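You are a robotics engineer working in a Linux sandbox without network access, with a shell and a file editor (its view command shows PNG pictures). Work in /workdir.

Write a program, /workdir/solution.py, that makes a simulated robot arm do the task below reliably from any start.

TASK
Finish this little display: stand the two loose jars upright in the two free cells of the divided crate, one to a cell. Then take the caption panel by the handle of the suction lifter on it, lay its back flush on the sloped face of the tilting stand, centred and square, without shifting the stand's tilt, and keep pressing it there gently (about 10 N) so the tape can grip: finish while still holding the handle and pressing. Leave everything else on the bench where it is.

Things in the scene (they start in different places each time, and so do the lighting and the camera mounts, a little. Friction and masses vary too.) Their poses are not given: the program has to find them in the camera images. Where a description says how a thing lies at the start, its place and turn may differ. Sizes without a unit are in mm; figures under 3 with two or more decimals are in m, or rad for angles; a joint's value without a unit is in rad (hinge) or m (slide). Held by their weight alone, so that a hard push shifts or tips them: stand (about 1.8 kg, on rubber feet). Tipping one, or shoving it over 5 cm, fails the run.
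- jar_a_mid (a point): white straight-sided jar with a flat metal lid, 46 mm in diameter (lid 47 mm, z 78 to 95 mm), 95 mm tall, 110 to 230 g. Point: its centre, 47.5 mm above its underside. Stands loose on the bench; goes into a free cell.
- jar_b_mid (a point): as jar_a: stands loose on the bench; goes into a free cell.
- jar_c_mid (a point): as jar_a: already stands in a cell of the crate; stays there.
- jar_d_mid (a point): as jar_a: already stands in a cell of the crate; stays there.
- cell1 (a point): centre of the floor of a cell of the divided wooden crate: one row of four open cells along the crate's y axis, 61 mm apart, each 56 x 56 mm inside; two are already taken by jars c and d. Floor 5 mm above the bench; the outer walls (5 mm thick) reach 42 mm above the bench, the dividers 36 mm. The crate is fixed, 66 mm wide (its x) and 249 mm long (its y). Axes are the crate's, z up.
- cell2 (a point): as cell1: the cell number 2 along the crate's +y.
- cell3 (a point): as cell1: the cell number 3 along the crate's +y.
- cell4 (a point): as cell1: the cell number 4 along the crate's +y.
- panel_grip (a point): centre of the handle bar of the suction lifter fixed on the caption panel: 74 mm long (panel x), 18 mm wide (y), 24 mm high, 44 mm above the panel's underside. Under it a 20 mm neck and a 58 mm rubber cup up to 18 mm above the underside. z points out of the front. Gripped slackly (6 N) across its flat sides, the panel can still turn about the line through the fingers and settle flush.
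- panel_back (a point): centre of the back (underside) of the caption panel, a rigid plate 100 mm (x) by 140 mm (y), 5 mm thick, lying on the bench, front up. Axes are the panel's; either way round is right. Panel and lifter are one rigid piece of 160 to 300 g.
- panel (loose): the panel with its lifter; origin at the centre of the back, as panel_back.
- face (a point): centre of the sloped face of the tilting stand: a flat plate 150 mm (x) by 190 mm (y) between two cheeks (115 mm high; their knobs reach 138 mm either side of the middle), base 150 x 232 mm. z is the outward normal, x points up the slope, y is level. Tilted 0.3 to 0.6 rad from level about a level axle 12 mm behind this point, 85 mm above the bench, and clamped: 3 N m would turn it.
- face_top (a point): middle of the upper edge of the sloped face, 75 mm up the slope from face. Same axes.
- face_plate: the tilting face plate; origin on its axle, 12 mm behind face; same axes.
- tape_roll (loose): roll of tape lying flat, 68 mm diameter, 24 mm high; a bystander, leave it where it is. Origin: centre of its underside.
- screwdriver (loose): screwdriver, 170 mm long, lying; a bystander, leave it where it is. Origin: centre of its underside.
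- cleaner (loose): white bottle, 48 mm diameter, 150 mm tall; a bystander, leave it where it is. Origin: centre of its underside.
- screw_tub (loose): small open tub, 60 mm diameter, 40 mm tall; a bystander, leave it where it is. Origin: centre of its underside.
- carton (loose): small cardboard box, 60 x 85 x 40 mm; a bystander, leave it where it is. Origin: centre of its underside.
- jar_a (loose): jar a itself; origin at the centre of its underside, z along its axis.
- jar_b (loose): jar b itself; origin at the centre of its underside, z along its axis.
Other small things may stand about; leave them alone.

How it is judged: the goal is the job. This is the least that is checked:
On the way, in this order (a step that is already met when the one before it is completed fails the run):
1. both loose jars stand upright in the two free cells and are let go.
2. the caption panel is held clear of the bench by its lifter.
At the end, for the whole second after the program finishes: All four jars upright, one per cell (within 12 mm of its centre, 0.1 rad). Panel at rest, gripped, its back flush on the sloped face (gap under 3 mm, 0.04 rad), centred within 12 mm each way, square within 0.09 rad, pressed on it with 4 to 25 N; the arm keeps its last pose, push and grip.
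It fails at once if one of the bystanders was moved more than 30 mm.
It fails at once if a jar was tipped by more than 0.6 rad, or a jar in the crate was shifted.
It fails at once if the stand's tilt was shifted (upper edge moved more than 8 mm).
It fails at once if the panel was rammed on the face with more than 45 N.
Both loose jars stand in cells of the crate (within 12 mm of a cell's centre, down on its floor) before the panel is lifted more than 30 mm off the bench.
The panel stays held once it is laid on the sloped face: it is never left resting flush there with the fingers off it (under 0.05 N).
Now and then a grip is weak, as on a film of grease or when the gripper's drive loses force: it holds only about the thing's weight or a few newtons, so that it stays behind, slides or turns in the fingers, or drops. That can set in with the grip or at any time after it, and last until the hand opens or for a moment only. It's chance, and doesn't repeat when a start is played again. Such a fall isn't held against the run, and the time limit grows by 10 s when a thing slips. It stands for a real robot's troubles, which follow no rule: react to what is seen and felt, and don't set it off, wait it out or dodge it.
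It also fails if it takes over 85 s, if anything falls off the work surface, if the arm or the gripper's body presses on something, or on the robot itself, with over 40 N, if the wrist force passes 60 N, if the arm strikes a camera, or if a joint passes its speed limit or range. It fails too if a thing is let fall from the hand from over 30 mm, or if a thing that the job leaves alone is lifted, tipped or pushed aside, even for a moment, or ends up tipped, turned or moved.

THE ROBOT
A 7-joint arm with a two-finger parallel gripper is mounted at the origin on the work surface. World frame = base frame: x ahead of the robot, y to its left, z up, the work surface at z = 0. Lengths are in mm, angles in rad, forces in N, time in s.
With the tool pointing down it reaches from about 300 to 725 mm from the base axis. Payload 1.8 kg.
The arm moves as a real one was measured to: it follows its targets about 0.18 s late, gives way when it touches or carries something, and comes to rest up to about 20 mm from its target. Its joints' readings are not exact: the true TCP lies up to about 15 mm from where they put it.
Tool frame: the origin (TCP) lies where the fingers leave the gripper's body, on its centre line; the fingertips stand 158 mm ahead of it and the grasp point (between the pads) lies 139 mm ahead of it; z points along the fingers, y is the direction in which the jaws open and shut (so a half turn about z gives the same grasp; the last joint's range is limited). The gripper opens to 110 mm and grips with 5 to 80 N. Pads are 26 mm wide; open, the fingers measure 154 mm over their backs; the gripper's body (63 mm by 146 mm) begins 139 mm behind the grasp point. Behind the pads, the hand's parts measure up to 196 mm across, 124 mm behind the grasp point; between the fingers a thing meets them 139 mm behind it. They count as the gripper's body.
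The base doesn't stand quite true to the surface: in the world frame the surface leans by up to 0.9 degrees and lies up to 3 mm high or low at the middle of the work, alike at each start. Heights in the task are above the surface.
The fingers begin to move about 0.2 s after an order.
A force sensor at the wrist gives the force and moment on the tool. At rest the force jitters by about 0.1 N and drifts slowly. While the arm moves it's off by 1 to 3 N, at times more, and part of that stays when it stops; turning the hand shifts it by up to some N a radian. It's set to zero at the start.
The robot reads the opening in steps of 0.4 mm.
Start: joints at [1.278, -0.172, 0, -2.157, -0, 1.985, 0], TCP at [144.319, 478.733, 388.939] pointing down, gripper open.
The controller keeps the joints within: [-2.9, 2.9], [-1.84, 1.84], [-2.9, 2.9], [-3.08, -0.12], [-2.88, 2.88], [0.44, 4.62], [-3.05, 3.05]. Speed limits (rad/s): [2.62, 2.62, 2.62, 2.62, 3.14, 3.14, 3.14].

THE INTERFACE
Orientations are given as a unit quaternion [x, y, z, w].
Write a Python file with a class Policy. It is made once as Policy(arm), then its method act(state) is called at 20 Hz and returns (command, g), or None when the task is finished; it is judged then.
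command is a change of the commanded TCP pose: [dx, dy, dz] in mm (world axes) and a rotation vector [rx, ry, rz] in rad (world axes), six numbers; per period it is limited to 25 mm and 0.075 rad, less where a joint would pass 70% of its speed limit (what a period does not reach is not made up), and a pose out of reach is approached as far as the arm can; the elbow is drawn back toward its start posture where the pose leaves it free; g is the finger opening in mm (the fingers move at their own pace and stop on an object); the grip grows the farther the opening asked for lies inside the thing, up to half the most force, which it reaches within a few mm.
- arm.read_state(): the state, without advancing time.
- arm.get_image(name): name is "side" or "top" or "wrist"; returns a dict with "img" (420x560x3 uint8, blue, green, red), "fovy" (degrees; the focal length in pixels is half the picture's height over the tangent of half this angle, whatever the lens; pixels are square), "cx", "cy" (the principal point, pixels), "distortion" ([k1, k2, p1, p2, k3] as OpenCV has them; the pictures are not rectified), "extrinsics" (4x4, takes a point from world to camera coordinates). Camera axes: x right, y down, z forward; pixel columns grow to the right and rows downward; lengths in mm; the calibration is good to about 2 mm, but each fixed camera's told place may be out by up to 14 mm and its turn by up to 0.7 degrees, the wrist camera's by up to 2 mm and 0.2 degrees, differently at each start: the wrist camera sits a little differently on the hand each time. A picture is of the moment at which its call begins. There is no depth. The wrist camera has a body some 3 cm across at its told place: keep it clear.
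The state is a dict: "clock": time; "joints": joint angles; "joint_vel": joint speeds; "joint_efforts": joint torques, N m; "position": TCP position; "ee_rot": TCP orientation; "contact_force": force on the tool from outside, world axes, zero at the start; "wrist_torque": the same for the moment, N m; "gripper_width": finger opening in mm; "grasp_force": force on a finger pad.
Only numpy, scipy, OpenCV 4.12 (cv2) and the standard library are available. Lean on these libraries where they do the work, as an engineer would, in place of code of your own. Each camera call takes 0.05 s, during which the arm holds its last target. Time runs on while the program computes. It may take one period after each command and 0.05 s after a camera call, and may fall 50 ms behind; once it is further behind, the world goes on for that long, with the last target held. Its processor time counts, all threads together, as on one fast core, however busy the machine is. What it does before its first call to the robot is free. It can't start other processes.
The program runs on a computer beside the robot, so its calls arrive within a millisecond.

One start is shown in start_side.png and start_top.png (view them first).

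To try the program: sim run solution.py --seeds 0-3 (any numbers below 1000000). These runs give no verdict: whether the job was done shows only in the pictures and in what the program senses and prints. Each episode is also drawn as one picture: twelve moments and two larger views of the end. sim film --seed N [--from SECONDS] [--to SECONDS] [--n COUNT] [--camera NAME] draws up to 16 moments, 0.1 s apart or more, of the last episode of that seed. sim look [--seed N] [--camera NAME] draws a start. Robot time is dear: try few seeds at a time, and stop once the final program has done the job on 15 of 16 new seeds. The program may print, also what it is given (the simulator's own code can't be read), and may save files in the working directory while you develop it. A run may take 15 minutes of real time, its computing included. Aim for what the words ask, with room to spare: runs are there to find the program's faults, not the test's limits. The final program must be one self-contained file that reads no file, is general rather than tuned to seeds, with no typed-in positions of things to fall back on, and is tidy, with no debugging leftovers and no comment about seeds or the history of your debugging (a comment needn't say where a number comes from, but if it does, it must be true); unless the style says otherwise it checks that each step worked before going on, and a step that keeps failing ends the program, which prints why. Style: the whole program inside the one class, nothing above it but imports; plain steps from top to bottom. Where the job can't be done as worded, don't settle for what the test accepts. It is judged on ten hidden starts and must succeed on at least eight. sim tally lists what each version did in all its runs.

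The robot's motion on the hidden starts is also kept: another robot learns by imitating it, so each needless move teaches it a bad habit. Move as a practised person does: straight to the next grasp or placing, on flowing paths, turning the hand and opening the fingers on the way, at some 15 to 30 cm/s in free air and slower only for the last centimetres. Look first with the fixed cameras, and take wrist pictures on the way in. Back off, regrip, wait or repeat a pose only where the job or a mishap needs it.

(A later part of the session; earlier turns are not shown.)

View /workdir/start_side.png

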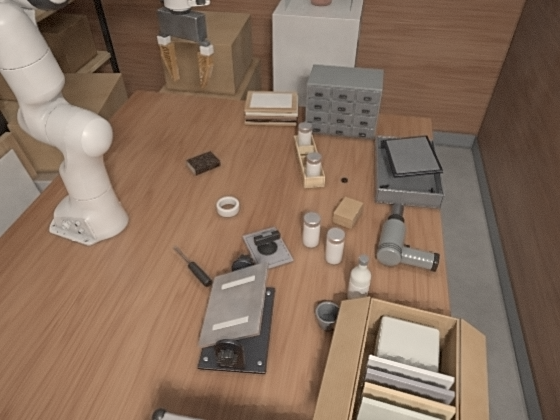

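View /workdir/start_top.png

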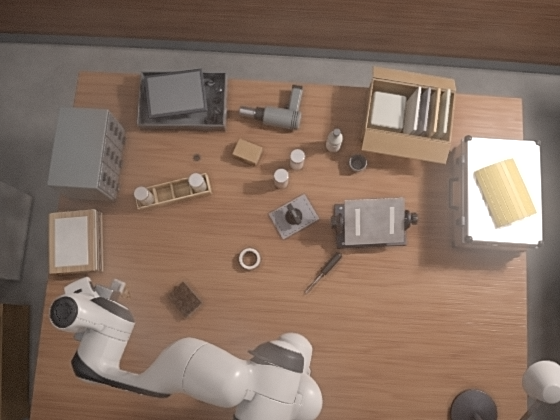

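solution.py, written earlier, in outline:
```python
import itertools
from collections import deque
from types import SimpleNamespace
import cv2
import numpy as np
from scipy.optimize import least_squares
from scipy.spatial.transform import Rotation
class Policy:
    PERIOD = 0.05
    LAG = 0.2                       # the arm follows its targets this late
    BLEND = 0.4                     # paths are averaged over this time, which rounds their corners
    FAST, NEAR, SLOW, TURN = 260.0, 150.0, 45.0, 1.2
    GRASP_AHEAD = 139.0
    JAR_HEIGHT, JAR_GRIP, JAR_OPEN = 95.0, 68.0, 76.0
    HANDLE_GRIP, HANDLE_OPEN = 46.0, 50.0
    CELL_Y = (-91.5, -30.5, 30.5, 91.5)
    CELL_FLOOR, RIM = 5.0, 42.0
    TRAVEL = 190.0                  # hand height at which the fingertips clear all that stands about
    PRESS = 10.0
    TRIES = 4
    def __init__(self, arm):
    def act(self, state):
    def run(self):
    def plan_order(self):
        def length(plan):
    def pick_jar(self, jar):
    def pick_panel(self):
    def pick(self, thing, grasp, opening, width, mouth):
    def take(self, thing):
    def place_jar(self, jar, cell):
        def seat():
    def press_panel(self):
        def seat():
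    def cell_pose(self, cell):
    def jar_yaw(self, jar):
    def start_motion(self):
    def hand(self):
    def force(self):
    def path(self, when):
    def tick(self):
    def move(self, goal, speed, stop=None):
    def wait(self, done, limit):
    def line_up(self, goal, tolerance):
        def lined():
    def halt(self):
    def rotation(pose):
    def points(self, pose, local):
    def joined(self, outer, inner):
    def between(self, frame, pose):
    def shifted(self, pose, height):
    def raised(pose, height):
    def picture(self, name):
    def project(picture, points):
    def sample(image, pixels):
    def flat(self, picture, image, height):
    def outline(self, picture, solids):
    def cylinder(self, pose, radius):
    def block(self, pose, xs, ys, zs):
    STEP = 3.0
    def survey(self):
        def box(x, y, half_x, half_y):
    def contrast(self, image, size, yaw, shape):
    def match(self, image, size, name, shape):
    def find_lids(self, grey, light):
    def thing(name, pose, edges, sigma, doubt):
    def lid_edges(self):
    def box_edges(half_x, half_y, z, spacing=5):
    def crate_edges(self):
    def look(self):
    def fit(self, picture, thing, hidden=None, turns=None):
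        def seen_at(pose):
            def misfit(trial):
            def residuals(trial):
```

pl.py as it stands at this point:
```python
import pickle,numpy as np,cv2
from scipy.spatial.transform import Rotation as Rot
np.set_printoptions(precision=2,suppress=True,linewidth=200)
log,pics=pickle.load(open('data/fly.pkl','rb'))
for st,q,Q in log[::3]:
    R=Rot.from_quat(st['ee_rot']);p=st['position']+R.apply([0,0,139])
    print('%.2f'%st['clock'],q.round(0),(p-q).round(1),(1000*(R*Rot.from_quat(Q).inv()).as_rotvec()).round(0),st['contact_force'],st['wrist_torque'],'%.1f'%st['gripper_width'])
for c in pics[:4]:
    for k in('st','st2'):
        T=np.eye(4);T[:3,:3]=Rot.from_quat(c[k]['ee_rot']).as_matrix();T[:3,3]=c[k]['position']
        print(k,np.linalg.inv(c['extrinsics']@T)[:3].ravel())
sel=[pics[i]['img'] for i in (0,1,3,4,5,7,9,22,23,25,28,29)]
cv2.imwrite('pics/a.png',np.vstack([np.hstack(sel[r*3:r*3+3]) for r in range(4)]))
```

```bash
cd /workdir; python3 - <<'E'
import pickle,numpy as np,cv2
from solution import Policy
log,pics=pickle.load(open('data/fly.pkl','rb'))
class Arm:
    def get_image(s,n):return s.c
np.set_printoptions(precision=3,suppress=True)
A=Arm();P=Policy(A)
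th=P.thing('stand',[539,-323,96,.13,-.58,0],P.box_edges(75,95,0),[10,10,10,.05,.05,.02],30)
for i in (28,29):
    A.c=pics[i];pic=P.picture('wrist');th.cov=np.diag(np.square([10,10,10,.05,.05,.02]))
    print(P.fit(pic,th),th.pose)
    a=np.arange(-100,100,.25);X,Y=np.meshgrid(a,a,indexing='ij')
    o=P.sample(pic.pale,P.project(pic,P.points(th.pose,np.dstack([X,Y,0*X]).reshape(-1,3)).reshape(800,800,3)))
    from scipy.signal import find_peaks
    d=np.abs(np.gradient(o[(a>-5)&(a<30)].mean(0)));print('y',a[find_peaks(d,height=1.5,distance=12)[0]])
    d=np.abs(np.gradient(o[:,(a>-58)&(a<-52)].mean(1)));print('x',a[find_peaks(d,height=1.5,distance=12)[0]])
E
cat > hook.py <<'E'


import pickle, os, time
Base = Policy
class Policy(Base):
    def __init__(s, arm):
        super().__init__(arm); s.L=dict(log=[],pics=[],notes=[],ev=[])
        o=s
        class A:
            def read_state(_): return arm.read_state()
            def get_image(_,n):
                c=arm.get_image(n); o.L['pics'].append((o.state['clock'],n,c,o.state)); return c
        s.arm=A()
    def fit(s,pic,th,hidden=None,turns=None,**k):
        b=th.pose.copy(); cov=th.cov.copy(); d=th.doubt; t=time.process_time()
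        r=super().fit(pic,th,hidden,turns,**k)
        s.L['notes'].append(dict(i=len(s.L['pics'])-1,name=th.name,held=th is s.held,ok=r,before=b,cov=cov,doubt=d,pose=th.pose.copy(),cpu=time.process_time()-t,
            uv=s.project(pic,s.points(th.pose,th.edges[:,:3])).astype(np.float32),hid=None if hidden is None else np.packbits(hidden),view=pic.view))
        return r
    def act(s, st):
        try: r=super().act(st)
        except Exception:
            import traceback; traceback.print_exc(); r=None
        if hasattr(s,'trail'):
            g=s.steps; names=[]
            while g is not None and getattr(g,'gi_frame',None): names.append('%s:%d'%(g.gi_code.co_name,g.gi_frame.f_lineno)); g=g.gi_yieldfrom
            s.L['log'].append(dict(st=s.state,hand=s.hand(),lead=s.lead.copy(),due=s.path(s.state['clock']-s.LAG),trim=s.trim.copy(),g=s.opening,at=names))
        if r is None or int(st['clock']*20)%100==0:
            pickle.dump(s.L,open('/workdir/data/run_%d.pkl'%s.key(),'wb')) if r is None else None
        return r
    def key(s):
        return int(s.L['pics'][0][2]['extrinsics'][0,3]*1000)%1000000
E
cat > go.sh <<'E'
#!/bin/bash
cat solution.py hook.py > dev.py
for i in "$@"; do rm -f data/run_*.pkl; sim run dev.py --seeds $i | grep -v '^1 run'; mv data/run_*.pkl data/ep$i.pkl; done
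E
chmod +x go.sh
cat > show.py <<'E'
import pickle,sys,numpy as np,cv2
np.set_printoptions(precision=1,suppress=True,linewidth=220)
L=pickle.load(open(f'data/ep{sys.argv[1]}.pkl','rb'));mode=sys.argv[2]
t0,t1=(float(sys.argv[3]),float(sys.argv[4])) if len(sys.argv)>3 else (0,99)
M=np.array([1,1,1,1000,1000,1000])
f=lambda v,p=1:' '.join('%*.*f'%(6 if p else 5,p,x) for x in v)
if 'l' in mode:
  for r in L['log'][::1 if 'L' in mode else 2]:
    s=r['st']
    if t0<=s['clock']<=t1:print('%.2f'%s['clock'],f(r['hand']*M,0),'|',f(((r['hand']-r['due'])*M)[:3]),f(((r['hand']-r['due'])*M)[3:],0),'|',f(s['contact_force']),'| %d %.1f %.1f'%(r['g'],s['gripper_width'],s['grasp_force']),*r['at'][-3:-1])
if 'n' in mode:
  for n in L['notes']:
    t=L['pics'][n['i']][0]
    if t0<=t<=t1 and (n['ok'] or n['cpu']>.003):print('%.2f'%t,'%-6s'%n['name'],'H' if n['held'] else ' ','ok' if n['ok'] else 'NO',f(n['pose']*M),'%d ms'%(n['cpu']*1000))
if 'p' in mode:
  ims=[]
  idx=[i for i,p in enumerate(L['pics']) if t0<=p[0]<=t1 and p[1]=='wrist']
  if len(idx)>16: idx=[idx[int(k)] for k in np.linspace(0,len(idx)-1,16)]
  for i in idx:
    im=L['pics'][i][2]['img'].copy()
    for n in L['notes']:
      if n['i']==i:
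        hid=np.unpackbits(n['hid']).reshape(420,560) if n['hid'] is not None else np.zeros((420,560),np.uint8)
        cv2.drawContours(im,cv2.findContours(hid,0,1)[0],-1,(255,100,0),1)
        for u in n['uv']:
          x,y=np.rint(u).astype(int)
          if 0<=x<560 and 0<=y<420 and not hid[y,x]:cv2.circle(im,(x,y),1,(0,255,0) if n['ok'] else (0,0,255),-1)
    cv2.putText(im,'%.2f'%L['pics'][i][0],(5,20),0,.7,(255,255,255),2);ims.append(im[:400,30:530])
  while len(ims)%4:ims.append(ims[0]*0)
  cv2.imwrite('pics/a.png',np.vstack([np.hstack(ims[r*4:r*4+4]) for r in range(len(ims)//4)]))
E
./go.sh 0; python3 show.py 0 lnp
```

View /workdir/pics/a.png

```text
True [ 537.866 -338.973  101.265    0.146   -0.588   -0.022]
y [-95.   -62.25 -48.    48.    62.    95.  ]
x [-75.25 -45.75  44.75  75.25]
True [ 535.889 -339.654   98.642    0.146   -0.572   -0.014]
y [-95.   -62.   -47.75  48.25  62.5   95.25  98.25]
x [-84.25 -80.5  -74.75 -45.75  45.    75.25]
seed 0: ran (31.75 s, 0.55 s of it while the program computed)
  peaks (forces smoothed over 0.04 s; joint_speed as a share of its limit): {'wrist_N': 8.96, 'joint_speed': 0.59}
  printed:
    Done
seed 0 drawn, picture: /workdir/pics/film_20_0.png
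0.54   144   478   245  1278     9     0 |    0.0    0.0    0.0     0     0     0 |   -0.1   -0.1   -0.0 | 76 110.4 0.0 pick:84 move:227
0.64   144   478   245  1278     9     0 |    0.0   -0.0   -0.0    -0     0    -0 |   -0.1   -0.1    0.1 | 76 110.4 0.0 pick:84 move:227
0.74   144   478   245  1278     9     0 |   -0.5    0.8    0.1     1     0     0 |   -0.6    0.1   -0.1 | 76 110.4 0.0 pick:84 move:227
0.89   149   475   244  1267    12     1 |   -3.5    7.5   -0.7     3     4     1 |   -1.3    0.6   -0.6 | 76 79.8 0.0 pick:84 move:227
0.99   156   467   241  1248    18     3 |   -5.7   13.0   -2.0     1    10     3 |   -0.8    1.7   -0.5 | 76 76.4 0.0 pick:84 move:227
1.09   169   454   239  1222    24     3 |   -6.3   17.1   -2.9    -2    16     3 |   -1.2    1.4   -0.3 | 76 76.0 0.0 pick:84 move:227
1.24   197   422   237  1180    30     2 |   -1.8   16.2   -2.2    -4    23     2 |    0.7    0.3   -0.7 | 76 76.0 0.0 pick:84 move:227
1.34   213   401   237  1154    29     4 |   -1.2   15.7   -0.1    -3    22     4 |   -0.4    1.0   -1.4 | 76 76.0 0.0 pick:84 move:227
1.49   238   365   237  1111    27     2 |    0.7   11.2    2.3    -6    21     2 |    1.4    0.6    0.2 | 76 76.0 0.0 pick:84 move:227
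1.59   253   342   236  1085    26     5 |   -0.4    9.2    3.4    -4    19     5 |    0.8    0.3    0.4 | 76 76.0 0.0 pick:84 move:227
1.69   267   321   234  1059    24     4 |   -2.1    9.0    3.7    -3    18     4 |    0.5   -0.2   -0.5 | 76 76.0 0.0 pick:84 move:227
1.84   291   287   230  1018    20     4 |   -1.3    5.9    2.1    -4    14     4 |    2.5   -1.4   -0.5 | 76 76.0 0.0 pick:84 move:227
1.94   305   267   227   994    18     6 |   -3.3    6.8    1.3    -2    12     6 |    2.0    0.0   -0.4 | 76 76.0 0.0 pick:84 move:227
2.09   328   235   223   952    14     4 |   -2.9    5.1   -0.1    -3     9     4 |    1.6   -0.1   -0.3 | 76 76.0 0.0 pick:84 move:227
2.19   343   213   221   926    12     7 |   -3.6    4.7   -0.5    -1     7     7 |    1.5   -0.8   -0.4 | 76 76.0 0.0 pick:84 move:227
2.29   357   194   220   901     7     7 |   -5.5    5.6    0.1    -0     3     7 |    2.4    0.5    0.5 | 76 76.0 0.0 pick:84 move:227
2.44   378   161   217   859    -4     9 |   -7.5    3.7    0.6    -1    -8     9 |    3.0   -0.8   -0.8 | 76 76.0 0.0 pick:84 move:227
2.54   389   141   215   835   -10    12 |  -12.0    5.1   -0.1     2   -14    12 |    0.0   -0.6    0.2 | 76 76.0 0.0 pick:84 move:227
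2.69   410   110   212   794   -17    12 |  -14.3    5.2   -0.7     2   -20    12 |    1.4   -0.9   -0.2 | 76 76.0 0.0 pick:84 move:227
2.79   425    89   210   770   -17     9 |  -15.0    4.5   -0.5     4   -20     9 |    2.8   -1.3   -0.8 | 76 76.0 0.0 pick:84 move:227
2.89   440    69   208   745   -14     2 |  -15.7    4.8   -0.0     6   -17     2 |    2.1   -1.7    0.7 | 76 76.0 0.0 pick:84 move:227
3.04   465    35   207   705   -13    -3 |  -14.5    2.7    0.9     6   -15    -3 |    3.2   -2.1    1.4 | 76 76.0 0.0 pick:84 move:227
3.14   479    16   205   680   -10    -3 |  -16.2    4.4    0.9     8   -13    -3 |    2.2   -1.0    0.2 | 76 76.0 0.0 pick:84 move:227
3.29   502   -14   203   637   -13     2 |  -16.0    5.6    1.4     5   -15     2 |    3.3   -1.7   -0.1 | 76 76.0 0.0 pick:84 move:227
3.39   518   -35   201   612   -11     0 |  -16.0    5.2    1.3     6   -13     0 |    2.2   -2.7    0.5 | 76 76.0 0.0 pick:84 move:227
3.49   533   -53   199   585   -14     1 |  -16.0    7.5    1.0     4   -16     1 |    2.9   -0.3   -0.7 | 76 76.0 0.0 pick:84 move:227
3.64   561   -86   196   543   -23    -6 |  -11.5    5.9    1.0     0   -24    -6 |    3.0   -2.8   -1.1 | 76 76.0 0.0 pick:85 move:227
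3.74   577  -107   193   520   -24   -14 |  -10.2    5.3   -0.3     1   -25   -14 |    3.0   -2.2   -0.1 | 76 76.0 0.0 pick:85 move:227
3.89   598  -137   188   485   -21   -19 |   -6.2   -0.1   -0.9    -4   -21   -19 |    4.3   -3.0   -0.1 | 76 76.0 0.0 pick:85 move:227
3.99   608  -152   182   471   -14   -23 |   -3.3   -4.7   -0.1    -7   -14   -23 |    3.7   -2.7    1.3 | 76 76.0 0.0 pick:85 move:227
4.09   614  -160   173   463    -7   -21 |   -0.2   -6.9    0.5    -9    -7   -21 |    4.3   -3.6    1.0 | 76 76.0 0.0 line_up:244 wait:235
4.24   615  -160   153   460    13    -5 |    0.5   -6.0    0.9    -9    13    -5 |    4.1   -3.2    0.2 | 76 76.0 0.0 line_up:244 wait:235
4.34   613  -157   141   462    25     7 |   -0.7   -3.2    0.7    -7    25     7 |    2.7   -2.7   -1.1 | 76 76.0 0.0 pick:90 move:227
4.44   614  -155   130   466    29    11 |    1.1   -0.9   -0.6    -4    29    11 |    3.6   -2.3   -0.6 | 76 76.0 0.0 pick:90 move:227
4.54   617  -154   122   469    26    10 |    4.0    0.2   -2.3    -1    26    10 |    4.2   -1.5   -0.7 | 76 76.0 0.0 pick:90 move:227
4.64   618  -153   117   470    18     8 |    5.8    0.6   -3.3     0    18     8 |    3.6   -1.9   -0.1 | 76 76.0 0.0 pick:90 move:227
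4.74   619  -154   111   470    10     6 |    6.7    0.0   -3.4    -0    10     6 |    3.6   -2.6    0.5 | 76 76.0 0.0 pick:90 move:227
4.84   618  -154   105   469     3     4 |    6.3   -0.8   -2.3    -1     3     4 |    3.6   -2.6    0.4 | 76 76.0 0.0 pick:90 move:227
4.94   617  -155    96   469    -3     3 |    4.6   -1.0   -0.4    -1    -3     3 |    4.0   -2.2    0.6 | 76 76.0 0.0 pick:91 wait:235
5.04   614  -154    87   468    -7     4 |    1.6   -0.1    0.9    -1    -7     4 |    3.4   -2.8   -0.2 | 76 76.0 0.0 pick:91 wait:235
5.14   611  -152    79   468    -9     7 |   -1.3    1.4    0.9    -2    -9     7 |    2.2   -2.9   -1.5 | 76 76.0 0.0 pick:91 wait:235
5.24   609  -151    72   468   -10     9 |   -3.0    3.1    0.1    -1   -10     9 |    3.5   -2.8   -0.1 | 34 76.0 0.0 pick:93 wait:235
5.34   609  -149    68   469   -11    11 |   -3.4    4.4   -1.1    -1   -11    11 |    3.2   -2.0   -0.4 | 34 76.0 0.0 pick:93 wait:235
5.44   609  -149    66   473   -10    11 |   -3.2    4.6   -2.3     3   -10    11 |    3.4   -2.4    0.0 | 34 76.0 0.0 pick:93 wait:235
5.54   609  -150    65   478    -8     9 |   -3.3    3.9   -3.0     8    -8     9 |    3.7   -3.5   -1.0 | 34 49.9 2.4 pick:93 wait:235
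5.69   609  -151    65   485    -7     6 |   -2.7    2.5   -3.0    15    -7     6 |    3.2   -1.7    1.1 | 34 43.8 40.1 place_jar:107 move:227
5.79   610  -152    65   489    -6     4 |   -2.5    2.0   -4.0    19    -6     4 |    3.4   -2.0   -0.9 | 34 43.8 40.1 place_jar:107 move:227
5.89   611  -154    66   489    -4    -2 |   -1.2   -0.1   -9.4    19    -4    -2 |    3.0   -2.7   -2.4 | 34 43.8 40.1 place_jar:107 move:227
6.04   617  -157    77   483    -5   -14 |    4.7   -3.7  -20.7    13    -5   -14 |    4.0   -2.5   -2.6 | 34 43.8 40.1 place_jar:107 move:227
6.14   619  -158    92   480    -4   -14 |    7.0   -4.1  -28.3    10    -4   -14 |    3.0   -2.2   -4.0 | 34 43.8 40.1 place_jar:107 move:227
6.29   620  -156   130   474     1    -5 |    7.4   -2.3  -28.5     4     1    -5 |    2.7   -3.5   -1.9 | 34 43.8 40.1 place_jar:108 move:227
6.39   620  -154   161   472    -5    -3 |    7.6   -0.8  -23.3     2    -5    -3 |    4.1   -2.8   -1.5 | 34 43.8 40.1 place_jar:108 move:227
6.49   617  -152   187   476    -9    -1 |    6.1   -1.7  -16.8    -1    -9    -1 |    2.5   -3.1   -1.9 | 34 43.8 40.1 place_jar:108 move:227
6.64   612  -139   216   498   -12    -0 |    5.5   -5.7   -6.9    -8   -12    -0 |    3.1   -2.8   -0.4 | 34 43.8 40.1 place_jar:108 move:227
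6.74   610  -126   226   522   -13     0 |    8.9  -10.4   -1.7   -18   -13     0 |    3.4   -4.3    0.1 | 34 43.8 40.1 place_jar:108 move:227
6.89   604   -90   229   585    -9     5 |   13.5  -11.7    0.6   -22    -9     5 |    3.6   -3.1   -0.0 | 34 43.8 40.1 place_jar:108 move:227
6.99   596   -62   227   627    -2    11 |   13.4   -8.5   -0.9   -26    -2    11 |    3.7   -1.5   -1.6 | 34 43.8 40.1 place_jar:108 move:227
7.09   587   -36   226   674     5    18 |   11.9   -6.8   -2.2   -25     5    18 |    2.5   -1.4   -1.3 | 34 43.8 40.1 place_jar:108 move:227
7.24   572     7   226   749    11    25 |    7.7   -1.9   -2.3   -18    11    25 |    2.5    0.9   -3.4 | 34 43.8 40.1 place_jar:108 move:227
7.34   563    31   228   790    13    27 |    5.7   -2.8   -1.0   -23    13    27 |    3.9   -2.1   -1.7 | 34 43.8 40.1 place_jar:108 move:227
7.49   548    69   230   862    13    28 |    2.5   -2.0    1.2   -20    13    28 |    1.7   -0.2   -0.7 | 34 43.8 40.1 place_jar:108 move:227
7.59   540    94   231   907    11    26 |    1.0   -1.6    2.1   -20    11    26 |    1.6   -0.0   -2.3 | 34 43.8 40.1 place_jar:108 move:227
7.69   532   118   231   952    10    24 |    0.3   -3.1    2.3   -21    10    24 |    0.7   -0.8   -1.4 | 34 43.8 40.1 place_jar:108 move:227
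7.84   519   157   231  1027     8    21 |   -1.7   -1.3    1.3   -14     8    21 |    1.4    1.4   -1.7 | 34 43.8 40.1 place_jar:108 move:227
7.94   511   180   230  1070     8    20 |   -2.4   -3.0    0.4   -17     8    20 |    0.4   -0.4   -1.2 | 34 43.8 40.1 place_jar:108 move:227
8.09   497   217   230  1143     5    16 |   -4.6   -3.0    0.2   -13     5    16 |    0.6    0.4   -1.4 | 34 43.8 40.1 place_jar:108 move:227
8.19   487   242   230  1187     3    14 |   -7.2   -3.9    0.3   -14     3    14 |   -0.0    1.6   -1.7 | 34 43.8 40.1 place_jar:108 move:227
8.29   478   263   230  1233     2     9 |   -9.6   -7.4    0.3   -15     2     9 |    1.4   -0.7   -2.4 | 34 43.8 40.1 place_jar:108 move:227
8.44   462   299   231  1307     1     4 |  -14.0   -9.1    0.5    -9     1     4 |   -1.7    0.4   -1.9 | 34 43.8 40.1 place_jar:108 move:227
8.54   454   321   231  1349    -0     1 |  -14.5  -12.0    0.7   -13    -0     1 |   -0.5   -0.5   -2.4 | 34 43.8 40.1 place_jar:108 move:227
8.69   445   358   232  1422    -4    -7 |  -13.0  -12.0    1.1    -9    -4    -7 |   -1.1   -0.3   -1.9 | 34 43.8 40.1 place_jar:109 move:227
8.79   438   383   231  1464    -8    -9 |  -12.5  -10.3    0.7   -10    -8    -9 |   -0.6    1.1   -1.7 | 34 43.8 40.1 place_jar:109 move:227
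8.89   434   403   228  1501    -9   -11 |  -12.3   -7.8    1.2    -5    -9   -11 |   -2.0    0.1   -1.5 | 34 43.8 40.1 place_jar:109 move:227
9.04   428   423   219  1539    -5    -4 |  -13.4   -3.0    2.3     5    -5    -4 |   -2.5    1.1   -1.2 | 34 43.8 40.1 place_jar:109 move:227
9.14   427   428   211  1550     1     2 |  -13.4   -0.7    4.0    10     1     2 |   -1.8    0.9   -0.8 | 34 43.8 40.1 place_jar:109 move:227
9.29   433   430   193  1550     4     6 |   -7.6    1.0    4.5    10     4     6 |   -1.4    0.1   -2.3 | 34 43.8 40.1 place_jar:109 move:227
9.39   438   429   181  1545     5     8 |   -2.2    0.5    4.1     5     5     8 |   -2.3   -0.3   -1.8 | 34 43.8 40.1 place_jar:109 move:227
9.49   444   430   169  1541     4     8 |    3.0    1.1    4.5     1     4     8 |   -1.9    0.2   -1.5 | 34 43.8 40.1 line_up:244 wait:235
9.64   448   432   151  1540    -0     5 |    7.7    3.0    4.1    -0    -0     5 |    0.2   -0.8   -1.9 | 34 43.8 40.1 line_up:244 wait:235
9.74   448   432   140  1541    -0     6 |    7.3    3.6    3.2     1    -0     6 |   -1.0    0.2   -2.1 | 34 43.8 40.1 line_up:244 wait:235
9.89   445   432   126  1544     0     5 |    3.9    3.5   -0.5     4     0     5 |   -2.2    0.2   -2.7 | 34 43.8 40.1 line_up:244 wait:235
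9.99   442   432   121  1544     2     5 |    1.2    2.7   -2.6     4     2     5 |   -2.4    0.6   -3.0 | 34 43.8 40.1 line_up:244 wait:235
10.09   441   431   118  1544     3     5 |   -0.1    2.4   -4.5     4     3     5 |   -1.6    0.4   -2.2 | 34 43.8 40.1 place_jar:113 move:227
10.19   441   431   117  1544     4     3 |    0.1    2.3   -5.3     4     4     3 |   -1.6    0.7   -1.9 | 34 43.8 40.1 place_jar:113 move:227
10.29   442   431   117  1543     4    -0 |    1.2    2.0   -4.4     3     4    -0 |   -1.4   -0.0   -1.7 | 34 43.8 40.1 place_jar:113 move:227
10.39   443   430   116  1542     3    -3 |    2.3    1.5   -2.3     2     3    -3 |   -1.4    0.4   -1.8 | 34 43.8 40.1 place_jar:113 move:227
10.49   443   429   114  1541     3    -6 |    2.8    0.6    0.0     1     3    -6 |   -1.2    0.1   -1.6 | 34 43.8 40.1 place_jar:113 move:227
10.59   443   428   110  1540     2    -8 |    2.4   -0.8    2.5     0     2    -8 |   -1.2    0.4   -1.3 | 34 43.8 40.1 place_jar:116 move:227
10.69   442   426   105  1540     3   -10 |    1.0   -2.6    4.8     0     3   -10 |   -0.8   -0.1   -1.2 | 34 43.8 40.1 place_jar:116 move:227
10.79   440   425    99  1541     4   -10 |   -0.7   -4.4    6.0     1     4   -10 |   -2.5   -0.8   -1.6 | 34 43.8 40.1 place_jar:116 move:227
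10.89   439   424    93  1541     5    -9 |   -1.9   -5.3    6.2     1     5    -9 |   -2.7   -0.8    4.9 | 34 43.8 40.0 place_jar:117 wait:235
10.99   439   425    93  1542     3   -13 |   -1.2   -4.2    8.6     2     3   -13 |   -3.1   -0.6    7.1 | 68 43.8 40.1 place_jar:123 wait:235
11.09   439   425    93  1542     3   -13 |   -1.3   -4.1    8.6     2     3   -13 |   -3.0   -1.2    6.6 | 68 43.8 40.1 place_jar:123 wait:235
11.19   439   425    92  1541     3   -13 |   -1.4   -3.9    8.2     1     3   -13 |   -1.9    0.4    0.2 | 68 52.9 0.0 pick:82 move:227
11.34   439   425    87  1536     2    -8 |   -1.9   -3.6    2.9    -4     2    -8 |   -1.8    0.3   -0.3 | 68 67.3 0.0 pick:82 move:227
11.44   438   425    84  1534     3    -4 |   -2.3   -3.5   -3.7    -6     3    -4 |   -1.8   -0.4   -1.6 | 68 68.0 0.0 pick:82 move:227
11.59   443   431    91  1529    -9    -9 |    2.1    2.0  -14.5   -11    -9    -9 |   -1.8    0.5   -0.9 | 68 68.0 0.0 pick:82 move:227
11.69   446   435   102  1526   -13   -11 |    5.7    6.1  -22.3   -14   -13   -11 |   -1.2   -0.4   -0.3 | 76 68.0 0.0 pick:84 move:227
11.79   448   436   120  1524    -9    -7 |    7.0    7.1  -27.8   -16    -9    -7 |   -2.0    0.1   -0.9 | 76 68.0 0.0 pick:84 move:227
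11.94   451   432   155  1524    -5    -8 |    5.8   10.1  -19.2   -15    -5    -8 |   -0.4    0.2    1.0 | 76 74.8 0.0 pick:84 move:227
12.04   455   425   174  1527    -6   -12 |    2.8   13.4  -11.1   -12    -6   -12 |   -2.7    1.3    0.8 | 76 76.0 0.0 pick:84 move:227
12.19   470   401   189  1531    -3   -14 |    0.2   15.0   -1.2    -6    -3   -14 |   -2.4    0.4    1.2 | 76 76.0 0.0 pick:84 move:227
12.29   485   380   192  1529    -2   -13 |    0.9   15.7    1.8    -6    -2   -13 |   -1.3    0.7    0.2 | 76 76.0 0.0 pick:84 move:227
12.39   501   358   192  1528    -0   -12 |    2.1   14.9    1.7    -5    -0   -12 |   -2.9    1.7   -0.9 | 76 76.0 0.0 pick:84 move:227
< truncated lines 116-202 >
...1   -6.1   -0.8 | 50 49.9 0.0 pick:90 move:227
22.39   496   -31    90  -342    -9   -20 |    1.3    0.8    2.6    -9     8    -9 |    4.0   -5.8   -0.8 | 50 49.9 0.0 pick:90 move:227
22.49   495   -31    85  -341   -13   -19 |    0.5    0.9    0.7    -8     6    -8 |    3.7   -6.4   -0.4 | 50 49.9 0.0 pick:90 move:227
22.59   494   -31    82  -341   -18   -17 |   -0.1    0.6    0.9    -8     2    -6 |    3.7   -6.5    0.5 | 50 49.9 0.0 pick:90 move:227
22.69   494   -31    79  -341   -24   -15 |   -0.4    0.1    3.1    -9    -3    -4 |    4.1   -6.6    0.9 | 50 49.9 0.0 pick:91 wait:235
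22.79   494   -31    74  -342   -29   -13 |   -0.7   -0.4    5.9   -10    -7    -3 |    4.3   -6.4    0.5 | 50 49.9 0.0 pick:91 wait:235
22.89   493   -32    67  -342   -31   -13 |   -1.5   -0.7    7.3   -10    -9    -3 |    4.5   -5.7    0.3 | 50 49.9 0.0 pick:91 wait:235
22.99   493   -32    58  -342   -30   -15 |   -2.2   -1.0    5.9   -10    -8    -4 |    3.1   -6.3   -0.1 | 50 49.9 0.0 pick:91 wait:235
23.09   492   -32    51  -341   -27   -17 |   -2.6   -1.2    2.9    -9    -5    -6 |    3.8   -6.6   -0.1 | 6 49.9 0.0 pick:93 wait:235
23.19   492   -32    46  -338   -24   -19 |   -3.2   -1.3   -0.8    -6    -2    -8 |    3.4   -6.2   -0.7 | 6 49.9 0.0 pick:93 wait:235
23.29   491   -32    43  -335   -22   -20 |   -3.7   -1.4   -3.7    -3     1    -9 |    4.1   -6.2   -0.1 | 6 49.9 0.0 pick:93 wait:235
23.39   491   -32    42  -332   -21   -18 |   -3.6   -1.1   -4.5    -1     1    -8 |    4.4   -6.3   -0.1 | 6 24.2 0.2 pick:93 wait:235
23.54   492   -32    42  -330   -21   -15 |   -3.3   -0.8   -4.3     1     1    -5 |    4.1   -6.3   -1.2 | 6 16.6 40.0 press_panel:129 move:227
23.64   492   -32    42  -330   -21   -14 |   -2.8   -0.8   -5.2     2     1    -4 |    3.7   -6.5   -2.3 | 6 16.6 40.0 press_panel:129 move:227
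23.74   495   -32    44  -330   -26   -12 |    0.1   -0.9  -10.1     2    -4    -2 |    3.7   -6.2   -2.7 | 6 16.6 40.0 press_panel:129 move:227
23.89   502   -32    56  -330   -32   -10 |    6.7   -1.0  -20.4     2    -9     1 |    4.3   -6.4   -2.7 | 6 16.6 40.0 press_panel:129 move:227
23.99   504   -32    71  -331   -29    -9 |    9.0   -0.8  -27.7     1    -7     1 |    4.2   -6.7   -4.0 | 6 16.6 40.0 press_panel:129 move:227
24.14   504   -31   109  -332   -18   -10 |    9.2   -0.1  -28.2    -0     4     1 |    4.7   -6.0   -2.0 | 6 16.6 40.0 press_panel:130 move:227
24.24   504   -31   140  -332   -23    -6 |    9.4    0.4  -23.8    -1    -0     5 |    6.7   -6.0   -0.6 | 6 16.6 40.0 press_panel:130 move:227
24.34   503   -32   167  -329   -32    -1 |    8.1    3.3  -18.4    -3    -3    10 |    4.4   -6.0    0.4 | 6 16.6 40.0 press_panel:130 move:227
24.49   501   -42   199  -309   -62     9 |    7.6   10.2   -7.5    -7    -3    19 |    3.6   -6.5   -0.2 | 6 16.6 40.0 press_panel:130 move:227
24.59   500   -56   212  -287   -84    11 |    8.0   15.1   -1.3   -12     8    20 |    5.3   -3.5    1.3 | 6 16.6 40.0 press_panel:130 move:227
24.74   496   -95   217  -235  -131    10 |    6.8   13.6    3.9   -14    28    18 |    3.4   -6.2   -0.4 | 6 16.6 40.0 press_panel:130 move:227
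24.84   491  -125   216  -208  -166    11 |    4.3    9.8    2.5   -24    38    18 |    5.3   -6.5   -1.8 | 6 16.6 40.0 press_panel:130 move:227
24.94   488  -153   213  -166  -209     5 |    3.2    7.5    0.1   -18    41    11 |    4.7   -4.0   -1.2 | 6 16.6 40.0 press_panel:130 move:227
25.09   482  -197   208  -101  -279    -0 |   -0.1    2.1   -3.6   -10    38     5 |    4.7   -6.3   -1.2 | 6 16.6 40.0 press_panel:130 move:227
25.19   475  -221   206   -70  -314    -0 |   -3.9    4.1   -5.1   -18    48     5 |    4.2   -5.1   -0.3 | 6 16.6 40.0 press_panel:130 move:227
25.34   470  -259   207    -1  -393     5 |   -5.4    5.1   -3.4   -11    40    13 |    3.0   -5.5    1.0 | 6 16.6 40.0 press_panel:130 move:227
25.44   462  -284   207    33  -439     3 |  -10.1    5.5   -3.7   -19    43    15 |    2.9   -6.1   -0.2 | 6 16.6 40.0 press_panel:131 move:227
25.54   455  -302   206    67  -482     7 |  -13.3   10.3   -4.2   -24    43    22 |    4.1   -5.2   -0.3 | 6 16.6 40.0 press_panel:131 move:227
25.69   451  -324   208   111  -552     5 |  -15.2   10.8    0.4   -19    16    26 |    1.3   -5.7    1.3 | 6 16.6 40.0 press_panel:131 move:227
25.79   452  -333   208   125  -579     0 |  -16.2    9.0    4.5   -18     3    23 |    2.0   -5.2    1.4 | 6 16.6 40.0 press_panel:131 move:227
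25.94   461  -334   203   140  -608     4 |  -11.9    9.0    9.3    -7   -23    27 |    3.0   -4.8    1.8 | 6 16.6 40.0 press_panel:131 move:227
26.04   470  -332   197   147  -609     1 |   -8.4   10.0   10.3     0   -24    24 |    2.7   -4.9    1.6 | 6 16.6 40.0 press_panel:131 move:227
26.14   479  -331   189   150  -607    -3 |   -3.9   10.7   10.2     3   -22    21 |    4.5   -4.1    0.7 | 6 16.6 40.0 press_panel:131 move:227
26.29   489  -333   175   154  -594   -15 |    0.0    8.2    7.5     6   -10    10 |    3.5   -3.7    1.1 | 6 16.6 40.0 line_up:244 wait:235
26.39   495  -335   165   154  -582   -23 |    1.0    5.9    6.0     7     1     3 |    4.2   -5.4    1.6 | 6 16.6 40.0 line_up:244 wait:235
26.54   502  -337   152   156  -573   -33 |    3.1    3.3    3.3     8    10    -6 |    4.2   -3.5    0.6 | 6 16.6 40.0 line_up:244 wait:235
26.64   505  -338   144   157  -565   -37 |    3.1    1.5   -0.1     7    19    -8 |    3.6   -3.2    0.9 | 6 16.6 40.0 press_panel:138 move:227
26.74   506  -340   139   155  -561   -38 |    2.6   -0.7   -3.2     5    22   -10 |    3.6   -4.3    0.7 | 6 16.6 40.0 press_panel:138 move:227
26.84   506  -342   135   153  -560   -39 |    1.7   -2.9   -5.9     3    23   -10 |    2.9   -4.2    0.8 | 6 16.6 40.0 press_panel:138 move:227
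26.94   505  -344   134   151  -562   -39 |    0.7   -4.8   -6.7     1    20   -10 |    3.4   -3.8    0.9 | 6 16.6 40.0 press_panel:138 move:227
27.04   505  -345   134   149  -566   -38 |   -0.2   -6.4   -5.8    -1    15   -10 |    3.4   -4.2    1.4 | 6 16.6 40.0 press_panel:138 move:227
27.14   505  -345   134   148  -571   -37 |   -0.7   -7.0   -4.4    -3    11   -10 |    3.6   -4.3    1.1 | 6 16.6 40.0 press_panel:138 move:227
27.24   507  -344   134   148  -575   -35 |   -0.6   -6.0   -2.8    -3     6    -8 |    3.6   -4.0    1.2 | 6 16.6 40.0 press_panel:138 move:227
27.34   508  -342   133   149  -579   -32 |   -0.1   -4.0   -1.2    -2     2    -5 |    3.6   -3.6    1.0 | 6 16.6 40.0 press_panel:138 move:227
27.44   510  -340   133   150  -583   -29 |    0.6   -1.7    0.3    -1    -2    -2 |    3.5   -4.1    1.5 | 6 16.6 40.0 press_panel:138 move:227
27.54   512  -338   133   151  -587   -26 |    1.0    0.5    1.9    -0    -5     1 |    3.8   -3.9    1.3 | 6 16.6 40.0 press_panel:138 move:227
27.64   513  -336   133   151  -589   -24 |    0.8    1.7    3.5     1    -8     3 |    1.7   -4.0    3.4 | 6 16.6 40.0 press_panel:138 move:227
27.74   513  -337   133   151  -592   -24 |   -0.3    1.2    5.4     0   -11     4 |    0.7   -3.6    4.9 | 6 16.6 40.0 press_panel:138 move:227
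27.84   513  -337   133   150  -595   -23 |   -0.7    0.8    6.3    -0   -13     4 |   -0.7   -3.5    6.4 | 6 16.6 40.0 run:56 press_panel:143
27.94   513  -337   133   149  -596   -23 |   -0.6    0.3    6.4    -1   -15     5 |   -0.1   -3.8    5.8 | 6 16.6 40.0 run:56 press_panel:143
28.04   514  -338   133   148  -597   -22 |   -0.5   -0.1    6.5    -2   -16     5 |   -0.5   -3.5    6.8 | 6 16.6 40.0 run:56 press_panel:143
28.14   514  -338   133   147  -598   -22 |   -0.4   -0.5    6.7    -3   -17     5 |   -0.6   -3.3    6.7 | 6 16.6 40.0 run:56 press_panel:143
28.24   514  -339   133   146  -599   -22 |   -0.4   -0.9    6.9    -4   -17     5 |   -1.2   -3.5    7.1 | 6 16.6 40.0 run:56 press_panel:143
28.34   514  -339   133   146  -600   -22 |   -0.4   -1.3    7.2    -5   -18     5 |   -1.4   -3.2    7.8 | 6 16.6 40.0 run:56 press_panel:143
28.44   514  -339   133   145  -600   -22 |   -0.4   -1.7    7.5    -6   -19     5 |   -1.8   -3.5    8.2 | 6 16.6 40.0 run:56 press_panel:143
28.54   514  -340   133   144  -601   -22 |   -0.4   -2.1    7.7    -7   -20     5 |   -1.8   -3.5    8.4 | 6 16.6 40.0 run:56 press_panel:143
28.64   514  -340   133   143  -602   -22 |   -0.4   -2.4    8.0    -7   -21     6 |   -2.0   -3.4    8.8 | 6 16.6 40.0 run:56 press_panel:143
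28.74   515  -340   133   143  -603   -22 |   -0.4   -2.7    8.2    -8   -21     6 |   -2.4   -3.1    9.2 | 6 16.6 40.0 run:56 press_panel:143
28.84   515  -341   133   142  -603   -22 |   -0.3   -2.9    8.4    -9   -22     6 |   -2.5   -3.2    9.1 | 6 16.6 40.0 run:56 press_panel:143
28.94   515  -341   133   142  -604   -22 |   -0.3   -3.1    8.5    -9   -23     6 |   -2.5   -3.2    9.4 | 6 16.6 40.0 run:56 press_panel:143
29.04   515  -341   133   141  -604   -22 |   -0.3   -3.3    8.6   -10   -23     5 |   -2.7   -3.3    9.3 | 6 16.6 40.0 run:56 press_panel:143
29.14   515  -341   133   141  -605   -22 |   -0.2   -3.4    8.7   -10   -24     5 |   -2.6   -3.5    9.4 | 6 16.6 40.0 run:56 press_panel:143
29.24   515  -341   133   140  -606   -22 |   -0.2   -3.6    8.8   -10   -24     5 |   -2.8   -3.6    9.3 | 6 16.6 40.0 run:56 press_panel:143
29.34   515  -341   133   140  -606   -22 |   -0.1   -3.7    8.8   -11   -25     6 |   -2.8   -3.4    9.4 | 6 16.6 40.0 run:56 press_panel:143
29.44   515  -341   133   139  -607   -22 |   -0.0   -3.8    8.8   -11   -25     6 |   -2.9   -3.5    9.3 | 6 16.6 40.0 run:56 press_panel:143
29.54   515  -342   133   139  -607   -22 |    0.0   -3.9    8.9   -12   -26     6 |   -3.0   -3.4    9.2 | 6 16.6 40.0 run:56 press_panel:143
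29.64   515  -342   133   138  -608   -22 |    0.1   -4.0    8.9   -12   -26     6 |   -3.0   -3.5    9.0 | 6 16.6 40.0 run:56 press_panel:143
29.74   515  -342   133   138  -608   -22 |    0.2   -4.1    8.9   -13   -27     6 |   -2.8   -3.5    9.1 | 6 16.6 40.0 run:56 press_panel:143
29.84   515  -342   133   137  -609   -22 |    0.2   -4.2    8.9   -13   -27     6 |   -3.0   -3.5    9.2 | 6 16.6 40.0 run:56 press_panel:143
29.94   515  -342   133   137  -609   -22 |    0.3   -4.2    8.9   -13   -27     6 |   -3.0   -3.3    9.1 | 6 16.6 40.0 run:56 press_panel:143
30.04   515  -342   133   138  -609   -22 |    0.3   -4.3    8.9   -13   -28     6 |   -3.1   -3.5    9.2 | 6 16.6 40.0 run:56 press_panel:143
30.14   515  -342   134   138  -609   -22 |    0.3   -4.3    8.9   -13   -28     6 |   -3.1   -3.4    9.3 | 6 16.6 40.0 run:56 press_panel:143
30.24   515  -342   134   138  -609   -22 |    0.3   -4.3    8.9   -12   -28     5 |   -3.1   -3.4    9.2 | 6 16.6 40.0 run:56 press_panel:143
0.00 jar      ok  590.1  207.8   -0.0   -0.0   -0.0    0.0 8 ms
0.00 jar      ok  611.7 -143.3   -0.0   -0.0    0.0    0.0 3 ms
0.00 jar      ok  434.8  380.8    0.0    0.0   -0.0   -0.0 3 ms
0.00 jar      ok  434.5  320.1   -0.0   -0.0    0.0   -0.0 3 ms
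0.00 panel    ok  492.6  -24.2   -0.0 -332.3   -0.0   -0.0 4 ms
0.00 crate    ok  433.1  347.3    0.0  -30.9    0.0    0.0 8 ms
0.00 stand    ok  539.1 -330.3   96.0  116.1 -460.8   -0.0 7 ms
0.00 stand    ok  536.6 -332.5   98.6  134.7 -577.4    5.9 19 ms
2.94 jar      ok  617.5 -152.2    4.0   -0.0    0.0    0.0 3 ms
3.24 jar      ok  616.5 -153.5    3.1   -0.0   -0.0   -0.0 7 ms
3.54 jar      ok  615.0 -154.3    1.5   -0.0   -0.0   -0.0 4 ms
3.84 jar      ok  613.2 -154.2    0.1   -0.0   -0.0   -0.0 3 ms
4.14 jar      ok  612.2 -153.6   -0.1   -0.0   -0.0   -0.0 8 ms
5.64 jar    H ok    1.2   -0.8  -65.7   -0.0    4.0    0.0 7 ms
5.94 jar    H ok    1.6   -1.0  -65.1    0.0    4.0    0.0 4 ms
6.24 jar    H ok    1.5   -1.0  -65.2    0.0    4.0   -0.0 7 ms
6.54 jar    H ok    1.2   -1.2  -66.1    0.0    4.0   -0.0 4 ms
6.84 jar    H ok    1.1   -1.3  -66.6    0.0    4.0   -0.0 4 ms
7.14 jar    H ok    1.0   -1.2  -66.8    0.0    4.0   -0.0 4 ms
7.44 jar    H ok    0.7   -1.2  -67.2    0.0    4.0   -0.0 4 ms
7.44 crate    NO  438.9  338.4    4.0  -30.9    0.0    0.0 3 ms
7.74 jar    H ok    0.8   -1.2  -67.1    0.0    4.0   -0.0 8 ms
8.04 jar    H ok    0.8   -1.2  -66.7    0.0    4.0   -0.0 4 ms
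8.34 jar    H ok    0.9   -1.2  -66.6    0.0    4.0   -0.0 7 ms
8.64 jar    H ok    1.0   -1.1  -66.0    0.0    4.0   -0.0 8 ms
8.94 jar    H ok    1.1   -1.1  -66.3    0.0    4.0   -0.0 8 ms
9.24 jar    H ok    1.0   -1.0  -66.4    0.0    4.0   -0.0 4 ms
9.54 jar    H ok    1.1   -1.1  -66.0    0.0    4.0   -0.0 4 ms
9.84 jar    H ok    1.0   -1.0  -66.6    0.0    4.0   -0.0 3 ms
9.84 crate    NO  438.9  338.4    4.0  -30.9    0.0    0.0 4 ms
13.04 jar      ok  597.7  199.1   -3.6   -0.0   -0.0   -0.0 8 ms
13.34 jar      ok  597.1  199.1   -4.9   -0.0   -0.0   -0.0 4 ms
14.74 jar    H ok    2.8   -1.1  -64.0    0.0   -1.7    0.0 7 ms
15.04 jar    H ok    3.0   -1.1  -63.4   -0.0   -1.7   -0.0 7 ms
15.34 jar    H ok    3.0   -1.2  -63.3   -0.0   -1.7   -0.0 8 ms
15.64 jar    H ok    3.1   -1.2  -63.2   -0.0   -1.7   -0.0 3 ms
15.94 jar    H ok    3.1   -1.2  -63.1   -0.0   -1.7   -0.0 4 ms
16.24 jar    H ok    2.8   -1.3  -63.6   -0.0   -1.7   -0.0 4 ms
16.54 jar    H ok    2.8   -1.3  -63.5   -0.0   -1.7   -0.0 7 ms
16.84 jar    H ok    2.7   -1.3  -63.8   -0.0   -1.7   -0.0 3 ms
17.14 jar    H ok    2.7   -1.3  -63.8   -0.0   -1.7   -0.0 4 ms
20.69 panel    ok  499.8  -31.2    5.5 -334.4   -3.1   -2.9 8 ms
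20.99 panel    ok  498.7  -33.1    2.8 -334.6   -8.9   -9.4 4 ms
21.29 panel    ok  497.3  -33.8    1.1 -333.2  -14.4  -11.3 8 ms
21.59 panel    ok  496.1  -33.8    0.5 -333.5  -16.1  -11.5 4 ms
21.89 panel    ok  495.8  -33.1    0.3 -332.8  -18.1  -11.5 8 ms
22.19 panel    ok  495.7  -31.8    0.4 -331.9  -22.2  -10.6 7 ms
23.49 panel  H ok    2.3   -1.7  -41.5    1.6   -4.6   -0.4 4 ms
23.79 panel  H ok    2.6   -1.7  -41.4    0.6   -4.1   -0.6 8 ms
24.09 panel  H ok    2.7   -1.7  -41.5    0.4   -2.0   -0.5 8 ms
24.39 panel  H ok    2.6   -1.8  -41.8    0.7   -1.4   -0.3 3 ms
24.69 panel  H ok    2.6   -1.9  -41.6    1.3   -1.1   -0.3 4 ms
24.69 stand    ok  540.4 -339.6   97.9  132.3 -570.9   -3.8 8 ms
24.99 panel  H ok    2.6   -1.8  -42.3    1.2   -2.1   -0.5 8 ms
24.99 stand    ok  539.6 -337.5  103.0  146.8 -590.2  -25.3 4 ms
25.29 panel  H ok    2.6   -1.8  -41.7    0.9   -1.7   -0.7 8 ms
25.29 stand    ok  538.3 -337.8  100.9  147.4 -586.5  -24.2 3 ms
25.59 panel  H ok    2.6   -1.7  -41.5    0.8   -1.3   -0.6 3 ms
25.59 stand    ok  537.0 -338.1   97.9  149.1 -584.6  -26.8 4 ms
25.89 panel  H ok    2.7   -1.7  -41.2    0.6   -1.1   -0.5 8 ms
25.89 stand    ok  536.0 -337.8   96.6  148.7 -583.7  -29.0 3 ms
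26.19 panel  H ok    2.7   -1.7  -41.2    0.3   -0.4   -0.4 4 ms
26.19 stand    ok  536.5 -337.6   96.4  150.3 -584.0  -29.7 7 ms
26.49 panel  H ok    2.6   -1.8  -42.1    0.2   -0.2   -0.3 8 ms
26.49 stand    ok  536.1 -337.2   97.5  150.8 -581.5  -27.9 3 ms
30.29 panel  H ok    1.8   -1.9  -42.5    0.2    0.5   -0.3 4 ms
30.29 stand    ok  536.1 -336.9   97.9  151.4 -579.7  -27.4 4 ms
```

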